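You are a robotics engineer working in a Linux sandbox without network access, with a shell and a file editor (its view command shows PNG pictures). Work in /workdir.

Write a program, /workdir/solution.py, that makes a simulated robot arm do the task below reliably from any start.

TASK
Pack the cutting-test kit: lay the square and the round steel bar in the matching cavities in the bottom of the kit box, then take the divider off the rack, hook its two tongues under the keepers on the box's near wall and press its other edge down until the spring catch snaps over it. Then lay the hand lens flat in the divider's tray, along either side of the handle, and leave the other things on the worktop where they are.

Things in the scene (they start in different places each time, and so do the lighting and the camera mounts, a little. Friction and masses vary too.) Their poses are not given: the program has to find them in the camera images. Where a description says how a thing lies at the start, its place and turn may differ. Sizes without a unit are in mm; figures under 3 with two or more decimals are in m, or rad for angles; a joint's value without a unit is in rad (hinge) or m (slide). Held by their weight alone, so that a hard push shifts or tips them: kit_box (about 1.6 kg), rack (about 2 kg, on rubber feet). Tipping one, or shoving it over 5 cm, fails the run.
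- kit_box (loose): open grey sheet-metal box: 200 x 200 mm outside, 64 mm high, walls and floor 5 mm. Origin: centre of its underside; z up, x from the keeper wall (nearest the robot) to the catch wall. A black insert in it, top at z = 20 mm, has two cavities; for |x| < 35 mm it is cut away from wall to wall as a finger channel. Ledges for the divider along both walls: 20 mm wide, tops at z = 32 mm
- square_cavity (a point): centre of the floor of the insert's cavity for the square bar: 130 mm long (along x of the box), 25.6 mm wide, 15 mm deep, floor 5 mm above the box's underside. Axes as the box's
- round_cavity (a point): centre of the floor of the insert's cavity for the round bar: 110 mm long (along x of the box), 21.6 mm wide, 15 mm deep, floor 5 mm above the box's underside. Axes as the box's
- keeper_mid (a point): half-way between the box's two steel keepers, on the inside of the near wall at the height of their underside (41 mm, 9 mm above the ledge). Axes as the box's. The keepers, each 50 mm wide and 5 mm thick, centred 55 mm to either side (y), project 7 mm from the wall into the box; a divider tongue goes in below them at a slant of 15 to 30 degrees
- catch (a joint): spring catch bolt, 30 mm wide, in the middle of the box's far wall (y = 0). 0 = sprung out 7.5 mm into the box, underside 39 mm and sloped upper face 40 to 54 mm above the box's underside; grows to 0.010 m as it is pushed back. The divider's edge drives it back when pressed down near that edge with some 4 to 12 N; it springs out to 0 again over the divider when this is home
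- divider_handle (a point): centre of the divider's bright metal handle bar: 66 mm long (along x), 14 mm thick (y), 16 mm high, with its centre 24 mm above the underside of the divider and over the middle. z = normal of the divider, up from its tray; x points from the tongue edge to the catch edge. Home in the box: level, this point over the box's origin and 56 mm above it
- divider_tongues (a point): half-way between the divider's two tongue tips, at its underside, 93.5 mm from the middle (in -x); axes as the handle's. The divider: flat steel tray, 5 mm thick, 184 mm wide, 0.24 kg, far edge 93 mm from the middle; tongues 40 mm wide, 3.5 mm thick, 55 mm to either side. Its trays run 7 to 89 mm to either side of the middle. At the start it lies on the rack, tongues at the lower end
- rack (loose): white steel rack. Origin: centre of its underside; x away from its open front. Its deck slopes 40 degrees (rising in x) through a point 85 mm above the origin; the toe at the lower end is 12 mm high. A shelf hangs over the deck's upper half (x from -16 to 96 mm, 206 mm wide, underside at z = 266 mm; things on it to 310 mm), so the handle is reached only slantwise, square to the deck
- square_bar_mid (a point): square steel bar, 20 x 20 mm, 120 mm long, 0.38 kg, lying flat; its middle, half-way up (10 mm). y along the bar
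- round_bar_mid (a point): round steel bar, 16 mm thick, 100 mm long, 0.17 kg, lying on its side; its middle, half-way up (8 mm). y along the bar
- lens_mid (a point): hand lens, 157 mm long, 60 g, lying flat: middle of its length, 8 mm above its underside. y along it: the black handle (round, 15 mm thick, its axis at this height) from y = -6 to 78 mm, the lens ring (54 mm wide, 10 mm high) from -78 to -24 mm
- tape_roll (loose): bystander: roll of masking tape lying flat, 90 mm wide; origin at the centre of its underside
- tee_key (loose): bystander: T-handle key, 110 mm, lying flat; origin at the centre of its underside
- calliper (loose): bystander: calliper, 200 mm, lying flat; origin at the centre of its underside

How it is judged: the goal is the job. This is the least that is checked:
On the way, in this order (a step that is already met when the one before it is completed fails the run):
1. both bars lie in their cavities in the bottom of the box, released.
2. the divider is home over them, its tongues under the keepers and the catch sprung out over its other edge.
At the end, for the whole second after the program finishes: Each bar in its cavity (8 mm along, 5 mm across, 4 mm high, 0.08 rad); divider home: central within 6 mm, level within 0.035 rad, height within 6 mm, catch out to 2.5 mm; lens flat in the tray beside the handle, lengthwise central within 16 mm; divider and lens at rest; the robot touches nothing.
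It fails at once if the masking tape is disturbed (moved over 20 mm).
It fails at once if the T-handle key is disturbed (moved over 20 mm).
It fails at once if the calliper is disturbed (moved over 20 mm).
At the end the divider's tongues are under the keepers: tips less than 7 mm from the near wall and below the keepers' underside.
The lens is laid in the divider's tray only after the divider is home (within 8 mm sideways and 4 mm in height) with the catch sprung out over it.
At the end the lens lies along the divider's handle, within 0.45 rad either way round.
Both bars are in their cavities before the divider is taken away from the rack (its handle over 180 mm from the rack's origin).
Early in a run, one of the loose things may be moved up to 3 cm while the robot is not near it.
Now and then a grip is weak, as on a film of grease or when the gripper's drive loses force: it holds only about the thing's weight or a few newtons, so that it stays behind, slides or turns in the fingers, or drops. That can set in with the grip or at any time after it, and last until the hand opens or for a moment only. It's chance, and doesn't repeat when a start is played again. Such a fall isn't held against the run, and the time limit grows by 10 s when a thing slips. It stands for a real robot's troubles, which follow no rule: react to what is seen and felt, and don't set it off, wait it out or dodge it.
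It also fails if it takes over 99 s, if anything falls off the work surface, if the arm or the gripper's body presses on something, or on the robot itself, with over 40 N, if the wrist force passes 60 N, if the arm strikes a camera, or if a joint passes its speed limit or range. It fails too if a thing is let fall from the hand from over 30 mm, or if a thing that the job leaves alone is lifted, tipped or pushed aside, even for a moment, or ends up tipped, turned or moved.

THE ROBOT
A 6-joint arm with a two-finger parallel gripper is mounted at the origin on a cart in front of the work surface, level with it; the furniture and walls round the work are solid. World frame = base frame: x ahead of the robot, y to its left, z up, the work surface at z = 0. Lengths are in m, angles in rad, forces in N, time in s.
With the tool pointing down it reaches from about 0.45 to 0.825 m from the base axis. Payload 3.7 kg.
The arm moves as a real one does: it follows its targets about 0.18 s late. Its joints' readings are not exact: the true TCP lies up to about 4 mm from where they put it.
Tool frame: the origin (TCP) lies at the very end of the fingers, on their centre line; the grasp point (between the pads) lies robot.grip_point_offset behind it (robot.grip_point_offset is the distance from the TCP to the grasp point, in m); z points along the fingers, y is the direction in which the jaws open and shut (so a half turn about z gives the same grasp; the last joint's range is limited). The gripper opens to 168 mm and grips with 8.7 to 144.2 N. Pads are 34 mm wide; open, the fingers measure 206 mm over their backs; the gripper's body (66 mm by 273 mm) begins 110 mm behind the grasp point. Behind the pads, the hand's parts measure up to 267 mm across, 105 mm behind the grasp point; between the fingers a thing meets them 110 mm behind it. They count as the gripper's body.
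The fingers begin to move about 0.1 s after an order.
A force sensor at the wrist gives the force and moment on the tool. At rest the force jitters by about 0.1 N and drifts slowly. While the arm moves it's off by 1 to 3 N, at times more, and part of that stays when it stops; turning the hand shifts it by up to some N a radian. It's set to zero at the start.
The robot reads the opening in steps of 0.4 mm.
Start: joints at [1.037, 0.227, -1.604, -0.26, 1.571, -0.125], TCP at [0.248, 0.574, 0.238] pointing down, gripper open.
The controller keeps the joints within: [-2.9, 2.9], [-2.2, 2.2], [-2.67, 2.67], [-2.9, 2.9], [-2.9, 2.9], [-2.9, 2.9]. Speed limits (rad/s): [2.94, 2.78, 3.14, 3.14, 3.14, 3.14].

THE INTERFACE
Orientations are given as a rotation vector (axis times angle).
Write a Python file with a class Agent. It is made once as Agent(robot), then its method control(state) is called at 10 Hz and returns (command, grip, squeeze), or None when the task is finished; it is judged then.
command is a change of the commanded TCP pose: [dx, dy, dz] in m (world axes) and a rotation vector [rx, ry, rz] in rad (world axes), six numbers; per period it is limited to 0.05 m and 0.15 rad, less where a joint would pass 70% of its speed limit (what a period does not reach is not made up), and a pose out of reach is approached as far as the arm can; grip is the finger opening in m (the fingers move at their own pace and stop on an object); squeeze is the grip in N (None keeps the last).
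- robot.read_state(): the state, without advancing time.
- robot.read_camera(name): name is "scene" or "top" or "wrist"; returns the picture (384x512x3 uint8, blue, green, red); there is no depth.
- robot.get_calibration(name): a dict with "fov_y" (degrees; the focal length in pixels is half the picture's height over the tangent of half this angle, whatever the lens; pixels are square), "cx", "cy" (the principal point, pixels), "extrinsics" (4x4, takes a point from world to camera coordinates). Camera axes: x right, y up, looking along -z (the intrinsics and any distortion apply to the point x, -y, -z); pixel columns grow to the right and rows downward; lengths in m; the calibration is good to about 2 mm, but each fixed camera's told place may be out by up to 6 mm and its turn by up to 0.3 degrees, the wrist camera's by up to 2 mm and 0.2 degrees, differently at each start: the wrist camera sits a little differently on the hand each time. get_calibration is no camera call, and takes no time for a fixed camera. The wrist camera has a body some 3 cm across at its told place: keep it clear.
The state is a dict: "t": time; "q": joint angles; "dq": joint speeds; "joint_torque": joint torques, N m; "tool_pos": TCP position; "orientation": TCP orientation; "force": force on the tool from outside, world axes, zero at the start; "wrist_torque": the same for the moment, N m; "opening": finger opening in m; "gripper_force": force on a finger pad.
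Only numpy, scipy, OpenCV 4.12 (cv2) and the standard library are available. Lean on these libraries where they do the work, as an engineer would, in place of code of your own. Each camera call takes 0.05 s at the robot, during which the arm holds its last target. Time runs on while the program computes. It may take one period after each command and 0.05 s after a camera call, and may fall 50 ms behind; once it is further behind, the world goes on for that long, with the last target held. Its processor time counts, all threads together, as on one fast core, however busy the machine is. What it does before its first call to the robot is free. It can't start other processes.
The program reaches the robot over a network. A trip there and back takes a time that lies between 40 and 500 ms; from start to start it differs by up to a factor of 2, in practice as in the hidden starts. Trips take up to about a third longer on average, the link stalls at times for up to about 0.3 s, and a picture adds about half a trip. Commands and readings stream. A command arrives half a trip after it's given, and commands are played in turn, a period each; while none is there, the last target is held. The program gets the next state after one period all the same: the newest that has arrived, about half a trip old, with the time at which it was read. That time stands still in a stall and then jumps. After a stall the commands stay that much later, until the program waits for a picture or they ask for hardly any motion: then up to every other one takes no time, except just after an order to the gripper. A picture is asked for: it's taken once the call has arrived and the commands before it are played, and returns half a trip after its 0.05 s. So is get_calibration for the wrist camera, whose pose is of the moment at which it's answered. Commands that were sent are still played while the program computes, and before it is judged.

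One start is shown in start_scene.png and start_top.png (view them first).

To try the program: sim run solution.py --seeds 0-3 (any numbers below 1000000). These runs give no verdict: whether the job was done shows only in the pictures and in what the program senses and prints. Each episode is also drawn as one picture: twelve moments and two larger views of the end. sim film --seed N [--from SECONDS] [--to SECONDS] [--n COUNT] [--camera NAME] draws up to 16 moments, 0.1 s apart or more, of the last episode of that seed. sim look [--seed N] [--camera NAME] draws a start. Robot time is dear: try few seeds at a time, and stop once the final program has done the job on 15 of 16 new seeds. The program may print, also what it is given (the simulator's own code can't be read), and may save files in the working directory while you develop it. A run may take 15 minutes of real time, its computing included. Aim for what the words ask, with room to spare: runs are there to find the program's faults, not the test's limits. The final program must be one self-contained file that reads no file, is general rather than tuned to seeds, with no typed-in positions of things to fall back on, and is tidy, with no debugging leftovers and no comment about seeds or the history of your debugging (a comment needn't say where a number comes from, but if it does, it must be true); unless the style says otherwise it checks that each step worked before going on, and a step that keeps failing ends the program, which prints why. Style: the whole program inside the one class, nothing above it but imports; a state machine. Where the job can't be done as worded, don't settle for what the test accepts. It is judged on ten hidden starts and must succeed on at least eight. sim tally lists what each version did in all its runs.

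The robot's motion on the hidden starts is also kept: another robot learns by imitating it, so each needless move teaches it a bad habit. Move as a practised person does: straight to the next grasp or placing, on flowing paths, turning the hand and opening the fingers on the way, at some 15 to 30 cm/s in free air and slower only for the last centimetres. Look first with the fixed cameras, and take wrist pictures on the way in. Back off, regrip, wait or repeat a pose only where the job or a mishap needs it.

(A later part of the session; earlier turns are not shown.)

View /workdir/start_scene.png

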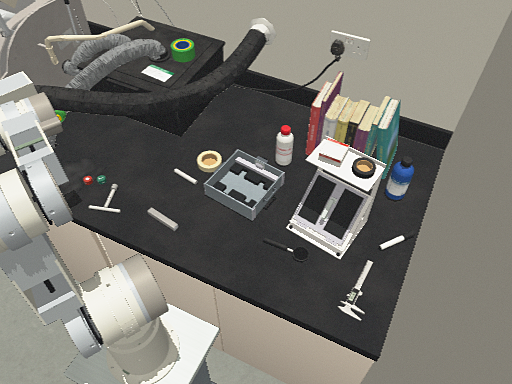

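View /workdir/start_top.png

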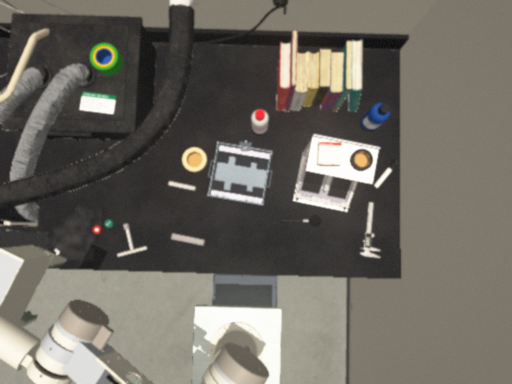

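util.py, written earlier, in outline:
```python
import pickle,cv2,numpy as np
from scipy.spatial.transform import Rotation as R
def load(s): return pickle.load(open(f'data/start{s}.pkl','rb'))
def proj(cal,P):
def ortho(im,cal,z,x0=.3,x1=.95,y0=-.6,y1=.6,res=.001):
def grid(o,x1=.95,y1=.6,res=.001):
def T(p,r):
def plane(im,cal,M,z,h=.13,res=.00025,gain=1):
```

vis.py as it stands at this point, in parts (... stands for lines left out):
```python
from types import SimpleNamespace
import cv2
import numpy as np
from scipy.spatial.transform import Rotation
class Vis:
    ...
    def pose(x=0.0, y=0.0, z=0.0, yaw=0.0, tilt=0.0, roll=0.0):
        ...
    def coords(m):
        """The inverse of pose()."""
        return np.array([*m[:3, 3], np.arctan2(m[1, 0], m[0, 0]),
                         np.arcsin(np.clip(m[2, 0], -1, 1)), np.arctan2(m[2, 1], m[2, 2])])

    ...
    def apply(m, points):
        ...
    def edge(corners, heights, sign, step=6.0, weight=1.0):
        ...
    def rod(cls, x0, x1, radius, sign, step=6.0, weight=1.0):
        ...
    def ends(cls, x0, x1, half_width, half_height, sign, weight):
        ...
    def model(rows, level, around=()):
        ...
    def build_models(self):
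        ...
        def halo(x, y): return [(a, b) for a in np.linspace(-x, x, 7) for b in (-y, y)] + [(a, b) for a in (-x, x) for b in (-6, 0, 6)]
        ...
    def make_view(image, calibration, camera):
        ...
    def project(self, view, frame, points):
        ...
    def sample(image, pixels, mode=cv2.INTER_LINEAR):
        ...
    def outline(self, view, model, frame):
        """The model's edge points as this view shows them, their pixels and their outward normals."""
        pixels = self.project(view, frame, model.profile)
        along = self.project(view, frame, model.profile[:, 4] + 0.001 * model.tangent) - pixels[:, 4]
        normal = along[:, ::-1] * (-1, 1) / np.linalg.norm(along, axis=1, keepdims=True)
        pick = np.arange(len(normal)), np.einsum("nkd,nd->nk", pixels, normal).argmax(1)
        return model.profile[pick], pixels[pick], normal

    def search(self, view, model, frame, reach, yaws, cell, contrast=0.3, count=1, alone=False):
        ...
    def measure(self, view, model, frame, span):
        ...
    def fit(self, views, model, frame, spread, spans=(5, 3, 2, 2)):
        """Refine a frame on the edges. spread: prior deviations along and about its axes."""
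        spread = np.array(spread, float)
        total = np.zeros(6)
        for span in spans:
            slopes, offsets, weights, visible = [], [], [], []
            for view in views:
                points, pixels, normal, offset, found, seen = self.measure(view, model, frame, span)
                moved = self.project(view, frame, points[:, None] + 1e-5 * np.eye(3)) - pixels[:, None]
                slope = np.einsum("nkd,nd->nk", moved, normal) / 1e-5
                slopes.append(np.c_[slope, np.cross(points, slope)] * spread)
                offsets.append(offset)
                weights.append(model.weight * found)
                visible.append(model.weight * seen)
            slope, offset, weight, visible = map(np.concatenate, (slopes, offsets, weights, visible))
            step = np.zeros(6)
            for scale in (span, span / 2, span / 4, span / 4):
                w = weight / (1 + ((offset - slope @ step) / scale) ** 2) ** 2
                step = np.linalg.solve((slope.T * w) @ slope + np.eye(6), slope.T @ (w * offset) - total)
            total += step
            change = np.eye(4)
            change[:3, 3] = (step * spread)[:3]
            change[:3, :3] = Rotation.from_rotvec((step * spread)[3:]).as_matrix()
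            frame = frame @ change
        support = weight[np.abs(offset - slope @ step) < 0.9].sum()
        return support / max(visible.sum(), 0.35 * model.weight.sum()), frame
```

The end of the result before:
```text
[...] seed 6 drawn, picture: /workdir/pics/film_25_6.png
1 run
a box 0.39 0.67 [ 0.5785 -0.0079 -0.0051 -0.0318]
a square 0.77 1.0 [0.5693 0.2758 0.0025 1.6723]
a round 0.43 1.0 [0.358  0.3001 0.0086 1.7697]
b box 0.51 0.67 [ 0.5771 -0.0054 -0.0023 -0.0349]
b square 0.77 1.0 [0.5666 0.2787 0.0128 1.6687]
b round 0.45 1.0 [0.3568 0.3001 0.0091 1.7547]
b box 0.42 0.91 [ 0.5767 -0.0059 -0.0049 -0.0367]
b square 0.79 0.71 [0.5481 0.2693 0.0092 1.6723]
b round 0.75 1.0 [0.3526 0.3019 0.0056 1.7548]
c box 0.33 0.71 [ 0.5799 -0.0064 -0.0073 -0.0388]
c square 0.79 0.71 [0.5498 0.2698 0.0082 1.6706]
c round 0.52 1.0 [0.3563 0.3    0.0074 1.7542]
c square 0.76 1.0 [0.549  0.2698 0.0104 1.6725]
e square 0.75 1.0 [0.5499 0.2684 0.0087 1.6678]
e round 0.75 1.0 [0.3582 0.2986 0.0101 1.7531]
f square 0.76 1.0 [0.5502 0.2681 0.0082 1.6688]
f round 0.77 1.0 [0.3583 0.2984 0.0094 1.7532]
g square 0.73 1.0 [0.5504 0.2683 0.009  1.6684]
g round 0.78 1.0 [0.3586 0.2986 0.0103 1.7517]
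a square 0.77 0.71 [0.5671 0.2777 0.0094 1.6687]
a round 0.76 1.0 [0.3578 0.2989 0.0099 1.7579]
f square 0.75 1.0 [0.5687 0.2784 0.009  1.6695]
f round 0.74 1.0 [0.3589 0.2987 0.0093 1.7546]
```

```bash
cd /workdir; cat > solution.py <<'E'
from itertools import product
from types import SimpleNamespace

import cv2
import numpy as np
from scipy.interpolate import CubicSpline
from scipy.spatial.transform import Rotation


class Agent:
    """Packs the cutting-test kit: both bars, then the divider, then the lens.

    A state machine. Each state_* method is a generator that yields one command per period and
    returns the name of the next state. Things are found by fitting edge models to the pictures:
    roughly with the fixed cameras, exactly with the wrist camera on the way in.

    Frames are 4x4 matrices in the robot's base frame, in m. The hand's frame sits at the TCP with
    z up along the fingers, y across the jaws and x towards the wrist camera. Bars and lens have
    their origin in the middle and x along them (for the lens, towards the ring).
    """

    class Mishap(Exception):
        """A step went wrong. Arguments: the reason, and the state that deals with it."""

    PERIOD = 0.1
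    TRAVEL_SPEED = 0.26
    ACCELERATION = 0.6
    TURN_LENGTH = 0.2
    JOINT_SPEEDS = np.array([2.94, 2.78, 3.14, 3.14, 3.14, 3.14])
    JOINT_RANGES = np.array([2.9, 2.2, 2.67, 2.9, 2.9, 2.9])
    FLIP = np.diag([1.0, -1.0, -1.0, 1.0])
    PAD_HALF = 0.017
    FINGER = 0.019
    TIP_GAP = 0.003
    HOVER = 0.07
    ROOM = 0.022
    MAX_MISHAPS = 4

    # width: across the grip; rest: height of the origin over the support; grip_x: where it is held;
    # half: half sizes of its bounding box; cavity_y: its place across the box
    THINGS = dict(
        square=SimpleNamespace(width=0.020, rest=0.010, grip_x=0.0, squeeze=18, half=(0.06, 0.01, 0.01), cavity_y=0.042),
        round=SimpleNamespace(width=0.016, rest=0.008, grip_x=0.0, squeeze=16, half=(0.05, 0.008, 0.008), cavity_y=-0.042),
        divider=SimpleNamespace(width=0.014, rest=0.0, grip_x=0.0, squeeze=80, half=(0.094, 0.092, 0.006)),
        lens=SimpleNamespace(width=0.015, rest=0.008, grip_x=-0.013, squeeze=14, half=(0.079, 0.027, 0.008)))
    LEDGE = 0.032
    TONGUE = 0.0935
    SLANT = np.radians(18)

    # Centre line of the extraction hose, a fixture of the room that hangs at the gripper body's height.
    HOSE = np.array([(0.525, 0.72, 0.26), (0.555, 0.6, 0.26), (0.595, 0.5, 0.26), (0.645, 0.4, 0.26),
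                     (0.72, 0.3, 0.265), (0.785, 0.25, 0.265), (0.9, 0.21, 0.265)])
    HOSE_RADIUS = 0.036

    def __init__(self, robot):
        cv2.setNumThreads(1)
        self.robot = robot
        self.on_rack = self.pose(z=0.085, tilt=np.radians(40)) @ self.pose(x=-0.004)
        self.build_models()
        self.build_obstacles()
        self.state, self.steps = "survey", None
        self.now = self.target = self.mount = None
        self.grip, self.squeeze = 0.168, 20
        self.frames = {}
        self.top_frames = {}
        self.top_errors = {}
        self.floor = 0.0
        self.jobs = []
        self.held = None
        self.leave = []
        self.mishaps = {}

    def control(self, state):
        self.now = state
        if self.target is None:
            self.target = self.coords(self.hand(state))
        while self.state != "done":
            try:
                self.steps = self.steps or getattr(self, "state_" + self.state)()
                return self.command(next(self.steps)), self.grip, self.squeeze
            except StopIteration as end:
                self.state, self.steps = end.value, None
            except self.Mishap as mishap:
                self.state, self.steps = self.after_mishap(*mishap.args), None
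        return None

    def after_mishap(self, reason, state):
        job = self.jobs[0] if self.jobs else "kit"
        self.mishaps[job] = self.mishaps.get(job, 0) + 1
        if state == "done" or self.mishaps[job] > self.MAX_MISHAPS:
            print(f"{self.now['t']:.1f} s: giving up on the {job}: {reason}")
            return "done"
        print(f"{self.now['t']:.1f} s: {job}: {reason}")
        return state

    # ------------------------------------------------------------------ states

    def state_survey(self):
        """Find everything with the fixed cameras, and the wrist camera's true seat on the hand."""
        self.cameras = {name: self.robot.get_calibration(name) for name in ("top", "scene", "wrist")}
        self.mount = np.linalg.inv(self.cameras["wrist"]["extrinsics"] @ self.hand(self.now))
        views = [self.look("top"), self.look("scene")]
        self.calibrate_mount(self.look("wrist"))
        for name in ("box", "rack", "square", "round", "lens"):
            frame = self.find_anywhere(name, views)
            if frame is None:
                yield self.target
                raise self.Mishap(f"cannot see the {name}", "survey")
            self.frames[name] = self.top_frames[name] = frame
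        self.frames["divider"] = self.frames["rack"] @ self.on_rack
        bars = sorted(("square", "round"), key=lambda name: np.linalg.norm(self.frames[name][:2, 3]))
        self.jobs = bars + ["divider", "lens"]
        return "approach"

    def state_approach(self):
        """Bring the open hand over the next thing."""
        name = self.jobs[0]
        grasp = self.plan_grasp(name)
        yield from self.travel(grasp @ self.pose(z=self.HOVER), opening=self.THINGS[name].width + 0.03)
        return "grasp"

    def state_grasp(self):
        """Look closely, go down and close the fingers."""
        name = self.jobs[0]
        thing = self.THINGS[name]
        yield from self.pause(1)
        view = self.look("wrist")
        self.relocate(name, view)
        grasp = self.plan_grasp(name)
        self.grip = thing.width + 0.012
        yield from self.follow([grasp @ self.pose(z=0.045), grasp], 0.15, landing=0.03)
        yield from self.pause(1)
        self.grip, self.squeeze = 0.0, thing.squeeze
        yield from self.pause(1)
        if name in ("square", "round"):
            self.update_from_top()
        yield from self.wait_for_fingers()
        if abs(self.now["opening"] - thing.width) > 0.003:
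            self.grip = thing.width + 0.02
            yield from self.wait_for_fingers()
            self.leave = [grasp @ self.pose(z=self.HOVER)]
            raise self.Mishap("the fingers did not close on it", "search")
        self.held = np.linalg.inv(grasp) @ self.frames[name]
        self.picked_at = grasp
        self.leave = [self.lifted(grasp)]
        return "carry"

    def state_carry(self):
        """Take the thing to just above its place."""
        name = self.jobs[0]
        yield from self.travel(self.plan_placing(name, self.held)[1][0])
        return "hook" if name == "divider" else "lay"

    def state_lay(self):
        """Lower a bar into its cavity or the lens into the tray, let go and check."""
        name = self.jobs[0]
        yield from self.pause(1)
        view = self.look("wrist")
        self.check_held(name, view)
        self.mask(view, self.hand(view.state) @ self.held, self.THINGS[name].half)
        self.relocate("divider" if name == "lens" else "box", view)
        way = self.plan_placing(name, self.held)[1]
        yield from self.follow(way[1:], 0.14, landing=0.03)
        yield from self.release(0.008)
        self.leave = [way[1], way[0] @ self.pose(z=0.015)]
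        self.check_laid(name, self.look("wrist"))
        return "next"

    def state_hook(self):
        """Put the divider's tongues down on the near ledge and slide them under the keepers."""
        yield from self.pause(1)
        self.check_held("divider", self.look("wrist"))
        way = [self.hooked(-0.082, 0.03, self.SLANT), self.hooked(-0.083, 0.0012, self.SLANT),
               self.hooked(-0.0925, 0.0012, self.SLANT), self.hooked(-0.0942, 0.001, 0.17)]
        yield from self.follow([frame @ np.linalg.inv(self.held) for frame in way], 0.08, landing=0.025, blend=0.005)
        return "press"

    def state_press(self):
        """Swing the far edge down past the catch. The tongues' play under the keepers takes up the excess."""
        way = [self.hooked(-0.0942, 0.001, 0.06), self.hooked(-0.0942, 0.0036, -0.022)]
        yield from self.follow([frame @ np.linalg.inv(self.held) for frame in way], 0.04, landing=0.012, limit=45)
        yield from self.pause(2)
        yield from self.release(0.016)
        self.leave = [self.pose(*self.target) @ self.pose(z=0.06)]
        self.check_divider(self.look("wrist"))
        return "next"

    def state_next(self):
        self.jobs.pop(0)
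        if self.jobs:
            return "approach"
        yield from self.follow(self.leave, 0.15)
        yield from self.pause(2)
        print(f"{self.now['t']:.1f} s: the kit is packed")
        return "done"

    def state_search(self):
        yield from self.pause(10)
        self.look("wrist"), self.look("top"), self.look("scene")
        raise self.Mishap("lost", "done")

    # ------------------------------------------------------------------ checks

    def relocate(self, name, view):
        """Measure a thing's frame in a wrist picture, allowing for its having been moved a little."""
        model, guess = self.models[name], self.frames[name].copy()
        if name != "divider":
            guess[2, 3] = self.floor + (self.THINGS[name].rest if name in self.THINGS else 0)
        tilt = 0.02 if name == "divider" else 0
        spread = (0.01, 0.01, 0.0003 if name == "lens" else 0.01 if name == "divider" else 0.003, tilt, tilt, 0.1)
        turn = 0.2 if name in ("box", "divider") else 0.4
        matches = self.search(view, model, guess, (0.05, 0.05), np.arange(-turn, turn + 0.01, 0.05), 0.0025)
        quality, frame = self.fit([view], model, matches[0][1], spread)
        if quality < model.enough:
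            raise self.Mishap(f"the {name} is not where it was expected", "search")
        self.frames[name] = frame
        if name in ("box", "square", "round"):
            self.floor += frame[2, 3] - guess[2, 3]
            self.top_errors.setdefault(name, frame[:2, 3] - self.top_frames[name][:2, 3])
            self.correct_top_frames()
        elif name == "divider" and self.jobs[0] == "divider":
            self.frames["rack"] = frame @ np.linalg.inv(self.on_rack)
            self.top_frames.pop("rack", None)

    def correct_top_frames(self):
        """Shift what only the top camera has seen by that camera's error, as the wrist camera finds it."""
        errors = [e for e in self.top_errors.values() if np.linalg.norm(e) < 0.016] or [np.zeros(2)]
        if "rack" in self.top_frames:
            self.frames["rack"] = self.pose(*np.median(errors, axis=0), self.floor) @ self.top_frames["rack"]
            self.frames["divider"] = self.frames["rack"] @ self.on_rack

    def update_from_top(self):
        """Notice if the box or the rack has been moved."""
        view = self.look("top")
        for name in ("box", "rack"):
            model, old = self.models[name], self.top_frames[name]
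            matches = self.search(view, model, old, (0.04, 0.04), np.arange(-0.2, 0.21, 0.05), 0.004)
            quality, frame = self.fit([view], model, matches[0][1], (0.01, 0.01, 0, 0, 0, 0.1), (2, 2))
            if quality > 0.5 and np.linalg.norm(frame[:2, 3] - old[:2, 3]) > 0.004:
                self.frames[name] = frame @ np.linalg.inv(old) @ self.frames[name]
                self.top_frames[name] = frame
        self.correct_top_frames()

    def check_held(self, name, view):
        """Measure how the thing sits in the fingers."""
        hand = self.hand(view.state)
        spread = (0.005, 0.001, 0.003, 0.01, 0.05, 0.01)
        quality, frame = self.fit([view], self.models[name], hand @ self.held, spread)
        held = np.linalg.inv(hand) @ frame
        if quality < self.models[name].enough:
            raise self.Mishap("it has moved in the fingers", "search")
        if name == "divider":
            self.held = held

    def check_laid(self, name, view):
        if name != "lens":
            self.frames["box"] = self.fit([view], self.models["box"], self.frames["box"], (0.003, 0.003, 0.002, 0, 0, 0.02))[1]
        self.fit([view], self.models[name], self.place_of(name), (0.005, 0.003, 0.003, 0, 0.03, 0.05))

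    def check_divider(self, view):
        self.fit([view], self.models["rim"], self.frames["box"], (0.003, 0.003, 0.002, 0, 0, 0.02))
        self.frames["divider"] = self.fit([view], self.models["divider"], self.frames["box"] @ self.pose(z=self.LEDGE),
                                          (0.005, 0.005, 0.005, 0.03, 0.05, 0.03))[1]

    # ------------------------------------------------------------------ choosing postures

    def place_of(self, name):
        """The frame of a bar or the lens once it is packed."""
        thing = self.THINGS[name]
        if name == "lens":
            return self.frames["divider"] @ self.pose(0.003, 0.048, 0.0055 + thing.rest)
        return self.frames["box"] @ self.pose(0, thing.cavity_y, 0.005 + thing.rest)

    def hooked(self, x, height, slant):
        """The divider's frame with its tongue tips at x in the box, a height above the ledge."""
        return self.frames["box"] @ self.pose(x, 0, self.LEDGE + height, tilt=slant) @ self.pose(x=self.TONGUE)

    def lifted(self, grasp):
        """Where the hand goes first with a thing it has taken."""
        if self.jobs[0] == "divider":
            return grasp @ self.pose(z=0.075)
        return self.pose(*(0.04 * grasp[:2, 2]), 0.095) @ grasp

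    def plan_grasp(self, name):
        """The most upright, most central grasp that leaves the hand room where it takes and where it lays."""
        thing, frame = self.THINGS[name], self.frames[name]
        options = []
        if name == "divider":
            for lean in (0, 0.1, 0.2):
                options.append((lean, frame, self.pose(z=0.0125 + 0.006 * lean, tilt=lean)))
        else:
            depth = thing.rest - self.TIP_GAP - (0.001 if name == "square" else 0)
            for turn, lean, back in product((0, np.pi), (0, 0.15, 0.25, 0.35, 0.45, 0.55, 0.65), (0, 0.008, 0.016)):
                turned = frame @ self.pose(yaw=turn)
                swing = abs(self.coords(turned)[3] - (self.target[3] if name == "lens" else np.arctan2(frame[1, 3], frame[0, 3])))
                x = thing.grip_x * np.cos(turn) + min(0.008, 0.03 * lean) - back
                if swing < 2.2 and x > -0.0105 - abs(thing.grip_x):
                    grip = self.pose(x, 0, self.PAD_HALF * np.sin(lean) - depth, tilt=lean)
                    options.append((lean + 15 * back + 0.5 * (swing > 1.57) + 0.2 * (name == "lens" and turn > 0), turned, grip))
        best_cost, best = np.inf, None
        for cost, turned, grip in sorted(options, key=lambda option: option[0]):
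            if cost >= best_cost:
                break
            grasp = turned @ grip
            body, fingers = self.gaps(np.array([grasp, grasp @ self.pose(z=self.HOVER), self.lifted(grasp)]), thing.width + 0.012)
            cost += self.crowding(body) + 10 * (fingers.min() < 0.001)
            if cost < best_cost:
                cost += self.plan_placing(name, np.linalg.inv(grasp) @ frame)[0]
            if cost < best_cost:
                best_cost, best = cost, grasp
        if best_cost > 10:
            raise self.Mishap("there is no room for the hand", "done")
        return best

    def plan_placing(self, name, held):
        """Cost and hand frames of the way down to the thing's place. Round things let the hand lean sideways."""
        grip = np.linalg.inv(held)
        if name == "divider":
            way = [self.hooked(-0.082, 0.048, self.SLANT) @ grip, self.hooked(-0.094, 0, 0) @ grip]
            return self.crowding(self.gaps(np.array(way), 0.03)[0] + 0.006), way
        place = self.place_of(name) @ self.pose(yaw=np.pi * (held[0, 0] < 0))
        grip = self.pose(yaw=np.pi * (held[0, 0] < 0)) @ grip
        best = None
        for roll in (0, 0.1, 0.17, 0.24) if name == "round" else (0,):
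            rise = 0.001 + (0.012 + self.FINGER) * np.sin(roll) * 0.9
            down = place @ self.pose(z=rise, roll=-roll) @ grip
            height = 0.06 if name == "lens" else 0.083
            aside = 0.15 * roll * place[:2, 1]
            way = [self.pose(*aside, height) @ down, self.pose(z=0.036) @ down, down]
            cost = 1.3 * roll + self.crowding(self.gaps(np.array(way), 0.03)[0])
            if best is None or cost < best[0]:
                best = cost, way
            if best[0] <= 1.3 * roll:
                break
        return best

    def crowding(self, gaps):
        return 30 * max(self.ROOM - gaps.min(), 0) + 10 * (gaps.min() < 0.006)

    # ------------------------------------------------------------------ keeping clear

    def build_obstacles(self):
        def line(*corners):
            return np.vstack([np.linspace(a, b, int(np.linalg.norm(np.subtract(b, a)) / 12) + 2)
                              for a, b in zip(corners[:-1], corners[1:])]) / 1000

        def loop(x0, x1, y, z0, z1):
            return line((x1, y, z1), (x0, y, z0), (x0, -y, z0), (x1, -y, z1))

        rack = [loop(-16, 96, 103, z, z) for z in (266, 288, 310)]
        rack += [loop(-90, 72, 103, 25, 160), line((85, 103, 150), (85, 103, 266))]
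        box = [loop(-97, 97, 97, 64, 64), line((97, 97, 64), (97, -97, 64))]
        box += [line((x, 95, 32), (x, -95, 32)) for x in (-75, 75)]
        self.outlines = dict(rack=np.vstack(rack), box=np.vstack(box))
        self.hose = CubicSpline(np.arange(len(self.HOSE)), self.HOSE)(np.linspace(0, len(self.HOSE) - 1, 50))

    def gaps(self, hands, opening, held=None):
        """For each hand frame: the room round the gripper's body and arm, and round the fingers and their load."""
        points = np.vstack([self.hose] + [self.apply(self.frames[n], p) for n, p in self.outlines.items()])
        radius = np.where(np.arange(len(points)) < len(self.hose), self.HOSE_RADIUS, 0)
        local = ((points - hands[:, None, :3, 3]) @ hands[:, :3, :3]).astype(np.float32)

        def gap(local, centre, half):
            beyond = np.maximum(np.abs(local - np.float32(centre)) - np.float32(half), 0)
            return (np.sqrt(np.einsum("hpk,hpk->hp", beyond, beyond)) - radius).min(1)

        joints, forearm_end = self.joints(hands)
        shoulder_room = np.hypot(np.linalg.norm(forearm_end[:, :2], axis=1), np.maximum(forearm_end[:, 2] - 0.15, 0)) - 0.18
        body = np.min([gap(local, (0, 0, 0.19), (0.033, 0.1365, 0.073)), gap(local, (0, 0, 0.31), (0.04, 0.04, 0.05)),
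                       gap(local, self.mount[:3, 3], (0.022, 0.022, 0.022)), shoulder_room, forearm_end[:, 2] - 0.08,
                       0.25 * (self.JOINT_RANGES - np.abs(joints)).min(1)], axis=0)
        fingers = gap(local, (0, 0, 0.06), (self.PAD_HALF, opening / 2 + self.FINGER, 0.06))
        if held is not None:
            fingers = np.minimum(fingers, gap(self.apply(np.linalg.inv(held), local), (0, 0, 0), self.THINGS[self.jobs[0]].half))
        return body, fingers

    def joints(self, hands):
        """Inverse kinematics, elbow up: the joint angles and the place of the fourth joint."""
        wrist = hands[:, :3, 3] + 0.3134 * hands[:, :3, 2]
        radius = np.linalg.norm(wrist[:, :2], axis=1)
        q1 = np.arctan2(wrist[:, 1], wrist[:, 0]) - np.arcsin(np.minimum(0.078 / radius, 1))
        base = Rotation.from_euler("z", q1[:, None])
        flange = Rotation.from_matrix(hands[:, :3, :3] @ np.array([[0, 0, 1], [1, 0, 0], [0, 1, 0]]))
        pitch, q5, q6 = (base.inv() * flange).as_euler("YZY").T
        x = np.sqrt(np.maximum(radius ** 2 - 0.078 ** 2, 0)) - 0.2302 * np.sin(pitch)
        z = wrist[:, 2] - 0.3096 - 0.2302 * np.cos(pitch)
        upper, fore = 0.3346, 0.3257
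        bend = np.arccos(np.clip((x ** 2 + z ** 2 - upper ** 2 - fore ** 2) / (2 * upper * fore), -1, 1))
        q2 = np.arctan2(x, z) - np.arctan2(fore * np.sin(bend), upper + fore * np.cos(bend))
        return np.c_[q1, q2, -bend, pitch - q2 - bend, q5, -q6], base.apply(np.c_[x, np.full_like(x, 0.078), z + 0.3096])

    # ------------------------------------------------------------------ moving

    def command(self, target):
        old, new = self.pose(*self.target), self.pose(*target)
        self.target = np.array(target)
        return np.r_[new[:3, 3] - old[:3, 3], Rotation.from_matrix(new[:3, :3] @ old[:3, :3].T).as_rotvec()]

    def pause(self, periods):
        for _ in range(periods):
            yield self.target

    def wait_for_fingers(self):
        """Wait until the fingers have moved and stopped."""
        last = self.now
        for count in range(15):
            yield self.target
            still = self.now["t"] > last["t"] and abs(self.now["opening"] - last["opening"]) < 0.0005
            there = self.now["gripper_force"] > 1 if self.grip == 0 else abs(self.now["opening"] - self.grip) < 0.002
            if there and (still or self.grip > 0) or still and count > 8:
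                return
            last = self.now

    def release(self, extra):
        yield from self.pause(1)
        self.grip, self.held = self.THINGS[self.jobs[0]].width + extra, None
        yield from self.pause(3)

    def distances(self, path):
        steps = np.diff(path, axis=0) * np.repeat([1, self.TURN_LENGTH], 3)
        return np.r_[0, np.cumsum(np.linalg.norm(steps, axis=1))]

    def rounded(self, corners, blend, spacing):
        """Evenly spaced poses along a polyline whose corners are rounded off."""
        corners = np.array(corners)
        sides = np.maximum(np.diff(self.distances(corners)), 1e-6)
        u = np.linspace(0, 1, 24)[:, None]
        path = [corners[:1]]
        for k in range(1, len(corners) - 1):
            a = corners[k] + (corners[k - 1] - corners[k]) * min(0.5, blend / sides[k - 1])
            b = corners[k] + (corners[k + 1] - corners[k]) * min(0.5, blend / sides[k])
            path.append((1 - u) ** 2 * a + 2 * u * (1 - u) * corners[k] + u ** 2 * b)
        path = np.vstack(path + [corners[-1:]])
        s = self.distances(path)
        return self.resample(np.linspace(0, s[-1], max(int(s[-1] / spacing), 12)), s, path)

    @staticmethod
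    def resample(at, s, path):
        return np.column_stack([np.interp(at, s, column) for column in path.T])

    def travel(self, goal, opening=None):
        """Leave the last place and go to the goal by the shortest path that keeps clear."""
        head = [self.target] + [self.coords(frame) for frame in self.leave]
        start, end = head[-1], self.coords(goal)
        width = opening or self.now["opening"]
        outward = np.r_[(start + end)[:2] / np.linalg.norm((start + end)[:2]), np.zeros(4)]
        routes = [[]]
        for inward, up, turned, tilt in product((0, 0.04, 0.08, 0.13), (0, 0.035), (0.5, 0.15, 0.85), (0, 0.2)):
            via = np.r_[(start + end)[:3] / 2, (start + turned * (end - start))[3:]] - inward * outward
            via[2] = max(start[2], end[2]) + up
            via[4] += tilt
            routes.append([via])
        wanted = [min(self.ROOM, g.min()) for g in self.gaps(self.poses(np.array([start, end])), width, self.held)]
        best_cost, best = np.inf, None
        for length, route in sorted(((self.distances(np.array(head + r + [end]))[-1], r) for r in routes), key=lambda r: r[0]):
            if length >= best_cost:
                break
            path = self.rounded(head + route + [end], 0.1, 0.018)
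            path = path[self.distances(path) >= 0.8 * self.distances(np.array(head))[-1]]
            gaps = self.gaps(self.poses(path), width, self.held)
            cost = length + sum(15 * max(w - g.min() - 0.002, 0) + 10 * (g.min() < min(w, 0.004)) for w, g in zip(wanted, gaps))
            if cost < best_cost:
                best_cost, best = cost, route
        if best_cost > 10:
            raise self.Mishap("there is no clear path", "done")
        clear = self.distances(np.array(head))[-1]
        way, self.leave = self.leave + [self.pose(*via) for via in best] + [goal], []
        yield from self.follow(way, self.TRAVEL_SPEED, opening=(clear, opening) if opening else None)

    def follow(self, way, speed, landing=None, blend=0.1, limit=25, opening=None):
        """Move through hand frames without stopping, watching the wrist force and the grip.

        landing: the speed for the last centimetres; opening: (distance along the way, new finger opening).
        """
        path = self.rounded([self.target] + [self.coords(frame) for frame in way], blend, 0.002)
        s = self.distances(path)
        if s[-1] < 1e-4:
            return
        step = np.diff(s)
        joint_rates = np.abs(np.gradient(self.joints(self.poses(path))[0], s, axis=0)) / self.JOINT_SPEEDS
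        bend = np.linalg.norm(np.gradient(np.gradient(path[:, :3], s, axis=0), s, axis=0), axis=1)
        v = np.minimum(speed, np.minimum(0.58 / (joint_rates.max(1) + 1e-6), np.sqrt(1.5 * self.ACCELERATION / (bend + 1e-6))))
        v = np.minimum(v, (landing or 0.05) + 4 * np.maximum(s[-1] - s - (0.008 if landing else 0), 0))
        v[0] = v[-1] = 0
        for k in range(1, len(v)):
            v[k] = min(v[k], np.sqrt(v[k - 1] ** 2 + 2 * self.ACCELERATION * step[k - 1]))
        for k in range(len(v) - 2, -1, -1):
            v[k] = min(v[k], np.sqrt(v[k + 1] ** 2 + 2 * self.ACCELERATION * step[k]))
        times = np.r_[0, np.cumsum(2 * step / (v[1:] + v[:-1]))]
        ticks = np.linspace(0, times[-1], int(np.ceil(times[-1] / self.PERIOD)) + 1)[1:]
        force = self.now["force"]
        for *target, distance in self.resample(ticks, times, np.c_[path, s]):
            if opening and distance > opening[0]:
                self.grip = opening[1]
            yield target
            if self.held is not None and self.now["opening"] < self.THINGS[self.jobs[0]].width - 0.005:
                self.held = None
                raise self.Mishap("it has slipped out of the fingers", "search")
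            if np.linalg.norm(self.now["force"] - force) > limit:
                yield self.coords(self.hand(self.now))
                raise self.Mishap("the hand has run into something", "search")

    # ------------------------------------------------------------------ frames

    @staticmethod
    def poses(coords):
        frames = np.tile(np.eye(4), (len(coords), 1, 1))
        frames[:, :3, :3] = Rotation.from_euler("ZYX", coords[:, 3:] * (1, -1, 1)).as_matrix()
        frames[:, :3, 3] = coords[:, :3]
        return frames

    def pose(self, x=0.0, y=0.0, z=0.0, yaw=0.0, tilt=0.0, roll=0.0):
        """A frame; positive tilt raises its x axis."""
        return self.poses(np.array([[x, y, z, yaw, tilt, roll]], float))[0]

    @staticmethod
    def coords(frame):
        """The inverse of pose()."""
        return np.array([*frame[:3, 3], np.arctan2(frame[1, 0], frame[0, 0]),
                         np.arcsin(np.clip(frame[2, 0], -1, 1)), np.arctan2(frame[2, 1], frame[2, 2])])

    @staticmethod
    def rigid(shift, rotvec):
        frame = np.eye(4)
        frame[:3, :3], frame[:3, 3] = Rotation.from_rotvec(rotvec).as_matrix(), shift
        return frame

    @staticmethod
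    def apply(frame, points):
        return points @ frame[:3, :3].T + frame[:3, 3]

    def hand(self, state):
        return self.rigid(state["tool_pos"], state["orientation"]) @ self.FLIP

    # ------------------------------------------------------------------ edge models (mm)

    @staticmethod
    def edge(corners, heights, sign, step=6.0, weight=1.0):
        """Edge points along a polyline that has the part on its left.

        Each point has a profile of places, of which a camera sees the outermost as the outline.
        sign: 1 if the part is brighter than its surroundings, -1 if darker, 0 if it may be either.
        """
        rows = []
        for a, b in zip(np.array(corners[:-1], float), np.array(corners[1:], float)):
            length = np.linalg.norm(b - a)
            for u in np.linspace(2 / length, 1 - 2 / length, max(2, round(length / step))):
                profile = [[*(a + u * (b - a)), z] for z in np.linspace(heights[0], heights[-1], 9)]
                rows.append((profile, [*(b - a) / length, 0], sign, weight))
        return rows

    @staticmethod
    def rod(x0, x1, radius, sign, step=6.0, weight=1.0):
        """Edge points along both sides of a cylinder on the x axis."""
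        arc = np.linspace(-1.2, 1.2, 9)
        return [(np.c_[np.full(9, x), side * radius * np.cos(arc), radius * np.sin(arc)], [-side, 0, 0], sign, weight)
                for side in (1, -1) for x in np.linspace(x0 + 2, x1 - 2, round((x1 - x0) / step))]

    def ends(self, x0, x1, half_width, half_height, weight):
        heights = (-half_height, half_height)
        return (self.edge([(x1, -half_width), (x1, half_width)], heights, 1, 3, weight)
                + self.edge([(x0, half_width), (x0, -half_width)], heights, 1, 3, weight))

    @staticmethod
    def model(rows, level, enough=0.6, dark=()):
        """level: height of its main edges; enough: share of them a fit must find; dark: places that look dark."""
        profile, tangent, sign, weight = (np.array(column, float) for column in zip(*rows))
        return SimpleNamespace(profile=profile / 1000, tangent=tangent, sign=sign, weight=weight,
                               level=level / 1000, enough=enough, dark=np.reshape(dark, (-1, 2)) / 1000)

    def build_models(self):
        edge, rod, ends = self.edge, self.rod, self.ends

        def halo(x, y):
            return list(product(np.linspace(-x, x, 7), (-y, y))) + list(product((-x, x), (-6, 0, 6)))

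        def on_rack(rows):
            turn, shift = self.on_rack[:3, :3], 1000 * self.on_rack[:3, 3]
            return [(np.dot(profile, turn.T) + shift, turn @ tangent, *rest) for profile, tangent, *rest in rows]

        insert = np.array([(35, 93), (35, 54.8), (65, 54.8), (65, 29.2), (35, 29.2), (35, -31.2),
                           (55, -31.2), (55, -52.8), (35, -52.8), (35, -93)])
        walls = [[(100, -78), (100, -28)], [(100, 28), (100, 78)], [(78, 100), (38, 100)], [(-38, 100), (-78, 100)]]
        rim = [row for side, wall in product((1, -1), walls) for row in edge(side * np.array(wall), (0, 64), 1, 8)]
        box = (rim + edge(insert, (5, 20), -1) + edge(insert[::-1] * (-1, 1), (7, 20), -1)
               + edge([(75, 90), (75, -90)], (20, 32), 1, 10) + edge([(-75, -90), (-75, 90)], (20, 32), 1, 10))
        mats, low_mats = [], []
        for y0, y1 in ((15.5, 83), (-83, -15.5)):
            mats += edge([(-67, y0), (83, y0), (83, y1), (-67, y1), (-67, y0)], (5.5,), -1, 7)
            low_mats += edge([(0, y1), (-67, y1), (-67, y0), (0, y0)], (5.5,), -1, 12)
        rack = edge([(90, 103), (-16, 103), (-16, -103), (90, -103)], (266, 270), 1, 10) + on_rack(low_mats)
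        square = (edge([(-60, -10), (60, -10)], (-10, 10), 1) + edge([(60, 10), (-60, 10)], (-10, 10), 1)
                  + ends(-60, 60, 8, 10, 3))
        arc = np.linspace(-2.6, 2.6, 19)
        ring = edge(np.c_[52 + 26.5 * np.cos(arc), 26.5 * np.sin(arc)], (-2, 2), 0, 9, 0.5)
        lens = rod(6, 27, 5.2, 1, 3, 2) + ends(6, 27, 4, 4.5, 2) + rod(-76, 2, 7.5, 0, 6, 0.5) + ring
        lens_dark = list(product((-60, -40, -25, -10, 45, 60), (-12, 0, 12))) + [(16, -20), (16, 20)]
        self.models = dict(
            box=self.model(box, 18, 0.5), rim=self.model(rim, 64), rack=self.model(rack, 270), divider=self.model(mats, 5.5),
            square=self.model(square, 5, dark=halo(72, 23)),
            round=self.model(rod(-50, 50, 8, 1) + ends(-50, 50, 5, 7.7, 4), 0, dark=halo(60, 19)),
            lens=self.model(lens, 0, 0.5, lens_dark))

    # ------------------------------------------------------------------ seeing

    def look(self, name):
        """Take a picture. The view holds it with its camera's frame and a mask of what the hand does not hide."""
        before = self.now
        image = self.robot.read_camera(name)
        self.now = self.robot.read_state()
        calibration = self.cameras[name]
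        view = SimpleNamespace(image=image, grey=cv2.GaussianBlur(image.astype(np.float32).mean(2), (0, 0), 0.6),
                               clear=np.ones(image.shape[:2], np.uint8), state=dict(self.now),
                               focal=image.shape[0] / 2 / np.tan(np.radians(calibration["fov_y"]) / 2),
                               centre=np.array([calibration["cx"], calibration["cy"]]),
                               camera=np.linalg.inv(calibration["extrinsics"]))
        if name == "wrist":
            # The arm is still settling, and the picture is a little older than the newest reading.
            view.state["tool_pos"] = 0.8 * self.now["tool_pos"] + 0.2 * before["tool_pos"]
            hand = self.hand(view.state)
            view.camera = hand @ self.mount
            for side in (1, -1):
                finger = self.pose(0, side * (self.now["opening"] + self.FINGER) / 2, 0.06)
                self.mask(view, hand @ finger, (0.016, self.FINGER / 2, 0.06))
            view.clear[270:] = 0
        return view

    def mask(self, view, frame, half):
        corners = self.project(view, frame, np.array(list(product((-1, 1), repeat=3))) * half)
        cv2.fillConvexPoly(view.clear, cv2.convexHull(np.rint(corners).astype(np.int32)), 0)

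    def calibrate_mount(self, view):
        """Correct the wrist camera's seat by the outline of the green pads against the beige hand."""
        rows = []
        for side in (1, -1):
            y = side * (500 * view.state["opening"] + 8.6)
            rows += [([[13.8 + 0.004 * z, y, z]] * 9, [0, 0, side], 0, 4) for z in np.linspace(5, 56, 12)]
            rows += [([[x, y, 65.5]] * 9, [side, 0, 0], 0, 4) for x in np.linspace(10, -6, 12)]
            rows += [([[33.65, 0.63 * (y - side * k) + 2.3, 121.5]] * 9, [0, 1, 0], 0, 4) for k in np.linspace(2, 6, 5)]
        pads = self.model(rows, 0)
        to_camera = self.pose(*-self.mount[:3, 3])
        pads.profile = self.apply(to_camera, pads.profile)
        _, green, red = cv2.split(cv2.GaussianBlur(view.image.astype(np.float32), (0, 0), 0.6))
        view.grey = 50 + 300 * (red - green) / (red + green + 1)
        view.clear[:] = 1
        view.camera = to_camera @ self.mount
        quality, seen = self.fit([view], pads, np.eye(4), [0.001] * 3 + [0.0015] * 3, (6, 3, 2))
        if quality > 0.7:
            self.mount = np.linalg.inv(seen @ to_camera) @ view.camera

    def find_anywhere(self, name, views):
        """Search the whole of the worktop within reach with the fixed cameras."""
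        model, loose = self.models[name], name in self.THINGS
        centre = self.pose(0.56, 0, self.THINGS[name].rest if loose else 0)
        yaws = np.arange(0, 2 * np.pi, 0.11) if name == "lens" else np.arange(0, np.pi, 0.087) if loose else np.arange(-0.9, 0.91, 0.075)
        view, cell = (views[1], 0.003) if name == "lens" else (views[0], 0.004)
        best_score, best = 0, None
        for score, frame in self.search(view, model, centre, (0.26, 0.5), yaws, cell, 4 if loose else 1, alone=loose):
            fits = [self.fit([v], model, frame, (0.01, 0.01, 0, 0, 0, 0.1), (3, 2, 2) if v is view else (6, 3, 2)) for v in views]
            quality, frame = fits[1 if name == "lens" else 0]
            score += 0.15 * (fits[0][0] + fits[1][0])
            if quality > model.enough and score > best_score:
                best_score, best = score, frame
        return best

    def project(self, view, frame, points):
        p = self.apply(np.linalg.solve(view.camera, frame), points)
        return view.centre + view.focal * p[..., :2] * (1, -1) / np.maximum(-p[..., 2:], 0.01)

    def outline(self, view, model, frame):
        """The model's edge points as this view shows them, their pixels and their outward normals."""
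        pixels = self.project(view, frame, model.profile)
        along = self.project(view, frame, model.profile[:, 4] + 0.001 * model.tangent) - pixels[:, 4]
        normal = along[:, ::-1] * (-1, 1) / (np.linalg.norm(along, axis=1, keepdims=True) + 1e-9)
        pick = np.arange(len(normal)), np.einsum("nkd,nd->nk", pixels, normal).argmax(1)
        return model.profile[pick], pixels[pick], normal

    def search(self, view, model, frame, reach, yaws, cell, count=1, alone=False):
        """The best matches (score, frame) of the model's edges, shifted and turned in the frame's plane.

        alone: the thing lies on the dark worktop with nothing bright close by.
        """
        plane = frame @ self.pose(z=model.level)
        pad = int(np.linalg.norm(model.profile[..., :2], axis=2).max() * 1.4 / cell) + 2
        nx, ny = (int(r / cell) for r in reach)
        square = np.float32([(-1, -1), (1, -1), (1, 1), (-1, 1)]) * 10
        warp = cv2.getPerspectiveTransform(square[:, ::-1] + np.float32((ny + pad, nx + pad)),
                                           np.float32(self.project(view, plane, np.c_[square * cell, np.zeros(4)])))
        size = 2 * (ny + pad) + 1, 2 * (nx + pad) + 1
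        flat = np.log(cv2.warpPerspective(view.grey, warp, size, flags=cv2.INTER_LINEAR | cv2.WARP_INVERSE_MAP) + 8)
        hidden = cv2.erode(cv2.warpPerspective(view.clear, warp, size, flags=cv2.INTER_NEAREST | cv2.WARP_INVERSE_MAP), None) == 0
        slope, direction = cv2.cartToPolar(cv2.Sobel(flat, -1, 0, 1) / -4, cv2.Sobel(flat, -1, 1, 0) / -4)
        strength = slope / (slope + (0.15 if (model.sign == 0).any() else 0.35))
        maps = [np.where(hidden, np.float32(0.2), strength * np.square(np.square(np.maximum(np.cos(direction - k * np.pi / 8), 0))))
                for k in range(16)]
        maps += [np.maximum(maps[k], maps[k - 8]) for k in range(16)]
        bright = np.clip(flat - np.median(flat) - 0.3, 0, 1) * ~hidden
        eye = np.linalg.solve(plane, view.camera)[:3, 3]
        best = np.zeros((2 * nx + 1, 2 * ny + 1), np.float32)
        best_yaw = np.zeros_like(best)
        for yaw in yaws:
            turned = self.pose(yaw=yaw)
            points = self.apply(turned, self.outline(view, model, frame @ turned)[0]) - (0, 0, model.level)
            points = eye[:2] + (points[:, :2] - eye[:2]) * eye[2] / (eye[2] - points[:, 2:])
            facing = yaw + np.arctan2(-model.tangent[:, 0], model.tangent[:, 1]) + np.pi * (model.sign < 0)
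            bins = np.rint(facing * 8 / np.pi).astype(int) % 16 + 16 * (model.sign == 0)
            terms = list(zip(points, [maps[k] for k in bins], model.weight / model.weight.sum()))
            if alone:
                terms += [(point, bright, -1 / len(model.dark)) for point in model.dark @ turned[:2, :2].T]
            cells = np.clip(np.rint(np.array([term[0] for term in terms]) / cell).astype(int) + pad, 0, 2 * pad)
            score = np.zeros_like(best)
            for (i, j), (_, response, weight) in zip(cells, terms):
                score = cv2.scaleAdd(response[i:i + 2 * nx + 1, j:j + 2 * ny + 1], weight, score)
            best_yaw[score > best] = yaw
            best = np.maximum(best, score)
        matches = []
        for _ in range(count):
            _, score, _, (j, i) = cv2.minMaxLoc(best)
            matches.append((score, frame @ self.pose((i - nx) * cell, (j - ny) * cell, 0, best_yaw[i, j])))
            cv2.circle(best, (j, i), int(0.03 / cell), 0, -1)
        return matches

    def measure(self, view, model, frame, span):
        """For each edge point, the offset in pixels along its normal to the picture's nearest matching edge."""
        points, pixels, normal = self.outline(view, model, frame)
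        steps = np.arange(-span - 1, span + 1.01, 0.5)
        lines = np.float32(pixels[:, None] + steps[:, None] * normal[:, None])
        grey = cv2.remap(view.grey, lines, None, cv2.INTER_LINEAR)
        clear = cv2.remap(view.clear, lines, None, cv2.INTER_NEAREST) > 0
        seen = clear[:, np.abs(steps) <= 2].all(1)
        drop = grey[:, :-2] - grey[:, 2:]
        drop = np.where(model.sign[:, None] == 0, np.abs(drop), drop * model.sign[:, None])
        contrast = drop[:, 1:-1] / (np.abs(grey[:, 2:-2]) + 10)
        peak = (drop[:, 1:-1] >= drop[:, :-2]) & (drop[:, 1:-1] > drop[:, 2:]) & (contrast > 0.04) & clear[:, 2:-2]
        merit = np.where(peak, contrast / (np.abs(contrast) + 0.15) - 0.3 * (steps[2:-2] / span) ** 2, -9)
        rows, k = np.arange(len(points)), merit.argmax(1)
        a, b, c = drop[rows, k], drop[rows, k + 1], drop[rows, k + 2]
        found = seen & peak[rows, k]
        offset = np.where(found, steps[k + 2] + 0.25 * (a - c) / np.minimum(a - 2 * b + c, -1e-6), 0)
        return points, pixels, normal, offset, found, seen

    def fit(self, views, model, frame, spread, spans=(5, 3, 2, 2)):
        """Refine a frame on the pictures' edges; returns the share of edge points that agree, and the frame.

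        spread: how far the frame may be out along and about its own axes. A seventh unknown is the
        bloom, by which bright parts look larger than they are.
        """
        spread = np.r_[spread, 0.5]
        total = np.zeros(7)
        for span in spans:
            columns = []
            for view in views:
                points, pixels, normal, offset, found, seen = self.measure(view, model, frame, span)
                moved = self.project(view, frame, points[:, None] + 1e-5 * np.eye(3)) - pixels[:, None]
                slope = np.einsum("nkd,nd->nk", moved, normal) / 1e-5
                columns.append((np.c_[slope, np.cross(points, slope), model.sign] * spread,
                                offset - model.sign * total[6] * spread[6], model.weight * found, model.weight * seen))
            slope, offset, weight, visible = map(np.concatenate, zip(*columns))
            step = np.zeros(7)
            for scale in (span, span / 2, span / 4, span / 4):
                trust = 2 * weight / (1 + ((offset - slope @ step) / scale) ** 2) ** 2
                step = np.linalg.solve((slope.T * trust) @ slope + np.eye(7), slope.T @ (trust * offset) - total)
            total += step
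            frame = frame @ self.rigid((step * spread)[:3], (step * spread)[3:6])
        agreeing = weight[np.abs(offset - slope @ step) < 0.9].sum()
        return agreeing / max(visible.sum(), 0.3 * model.weight.sum()), frame
E
cat > devtail.py <<'E'


import pickle as _pk, os as _os, time as _tm
_Base = Agent
class Agent(_Base):
    def __init__(s, robot):
        super().__init__(robot); s.log=[]; s.last=None; s.nv=0
        s.dir='runs/%d_%d'%(_tm.time()*1000%1e9,_os.getpid()); _os.makedirs(s.dir); print('DIR',s.dir)
        s.f=open(s.dir+'/log.pk','wb')
        np.set_printoptions(precision=4,suppress=True,linewidth=200)
    def put(s,*a): _pk.dump(a,s.f); s.f.flush()
    def look(s,name):
        b=s.now; v=super().look(name); v.id=s.nv; s.nv+=1
        s.put('view',v.id,name,s.state,list(s.jobs),vars(v),b,s.now,dict(s.frames),s.held,s.mount); return v
    def fit(s,views,model,frame,spread,spans=(5,3,2,2)):
        q,f=super().fit(views,model,frame,spread,spans)
        n=[k for k,m in s.models.items() if m is model]
        s.put('fit',[v.id for v in views],n,q,frame,f,s.state)
        if s.state not in('survey','search') or not n: print('   fit',views[0].id,n,'%.2f'%q,s.coords(f),'d',s.coords(np.linalg.inv(frame)@f))
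        return q,f
    def control(s,st):
        t=_tm.process_time(); r=super().control(st); t=_tm.process_time()-t
        s.put('tick',st,s.target,s.grip,s.squeeze,s.state,list(s.jobs),t)
        if s.state!=s.last: print('%.1f'%st['t'],s.state,s.jobs[:1],s.target,'cpu %.2f'%t); s.last=s.state
        return r
E
cat > run.sh <<'E'
#!/bin/bash
cat solution.py devtail.py > dev.py
sim run dev.py --seeds $1 > /tmp/out_$1.txt
python3 - <<P
import re,os,shutil
t=open('/tmp/out_$1.txt').read()
for s,b in re.findall(r'seed (\d+): (.*?)(?=\nseed \d+:|\Z)',t,re.S):
    m=re.search(r'DIR (\S+)',b)
    if m:
        shutil.rmtree('runs/s'+s,ignore_errors=True);os.rename(m[1],'runs/s'+s);open('runs/s%s/out.txt'%s,'w').write(b)
P
cat /tmp/out_$1.txt
E
chmod +x run.sh
cat > off.py <<'E'
from util import *
import sys,time
from solution import Agent
class Fake:
    def __init__(s,d): s.d=d
    def read_camera(s,n): return s.d[n]
    def read_state(s): return s.d['state']
    def get_calibration(s,n): return s.d[n+'_cal']
def start(seed):
    d=load(seed);a=Agent(Fake(d));a.now=d['state'];a.target=a.coords(a.hand(a.now));list(a.state_survey());return a
def plan(a,verbose=True):
    line='';T=0;mins=[]
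    def go(g,held=None,op=.03):
        nonlocal T
        p=[]
        for t in g: a.target=np.array(t);p.append(t)
        T+=len(p)*.1;b,f=a.gaps(a.poses(np.array(p)),op,held);mins.append((round(b.min()*1000),round(f[len(f)//4:].min()*1000)));return np.array(p)
    a.now=dict(a.now)
    while a.jobs:
        n=a.jobs[0];w=a.THINGS[n].width;a.now['opening']=w
        t0=time.time();g=a.plan_grasp(n);t0=time.time()-t0
        go(a.travel(g@a.pose(z=a.HOVER),w+.03),op=w+.03);go(a.follow([g],.15,.03))
        a.held=np.linalg.inv(g)@a.frames[n];a.leave=[a.lifted(g)]
        way=a.plan_placing(n,a.held)[1];go(a.travel(way[0]),a.held,w);go(a.follow(way[1:],.14,.03))
        line+=f' | {n[:3]} lean {a.coords(np.linalg.inv(a.held))[4]:.2f} x {np.linalg.inv(a.held)[0,3]*1000:.0f} roll {a.target[5]:.2f} {mins[-4:]} {t0*1000:.0f}ms'.replace(', ',',')
        if n=='divider': a.frames[n]=a.frames['box']@a.pose(z=.032);a.leave=[way[1]@a.pose(z=.06)]
        else: a.leave=[way[1],way[0]@a.pose(z=.015)]
        a.held=None;a.jobs.pop(0)
    return f'{T:.0f}s'+line
if __name__=='__main__':
  for s in range(20):
    t=time.time();a=start(s);t=time.time()-t
    if s==0: print(a.joints(a.hand(a.now)[None]),a.now['q'])
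    try: print(s,f'{t:.2f}',plan(a))
    except Agent.Mishap as e: print(s,a.jobs,e,a.coords(a.frames[a.jobs[0]]))
E
python3 off.py
```

```text
Traceback (most recent call last):
  File "/workdir/off.py", line 32, in <module>
    t=time.time();a=start(s);t=time.time()-t
                    ~~~~~^^^
  File "/workdir/off.py", line 10, in start
    d=load(seed);a=Agent(Fake(d));a.now=d['state'];a.target=a.coords(a.hand(a.now));list(a.state_survey());return a
                                                                                    ~~~~^^^^^^^^^^^^^^^^^^
  File "/workdir/solution.py", line 108, in state_survey
    raise self.Mishap(f"cannot see the {name}", "survey")
solution.Agent.Mishap: ('cannot see the rack', 'survey')
```

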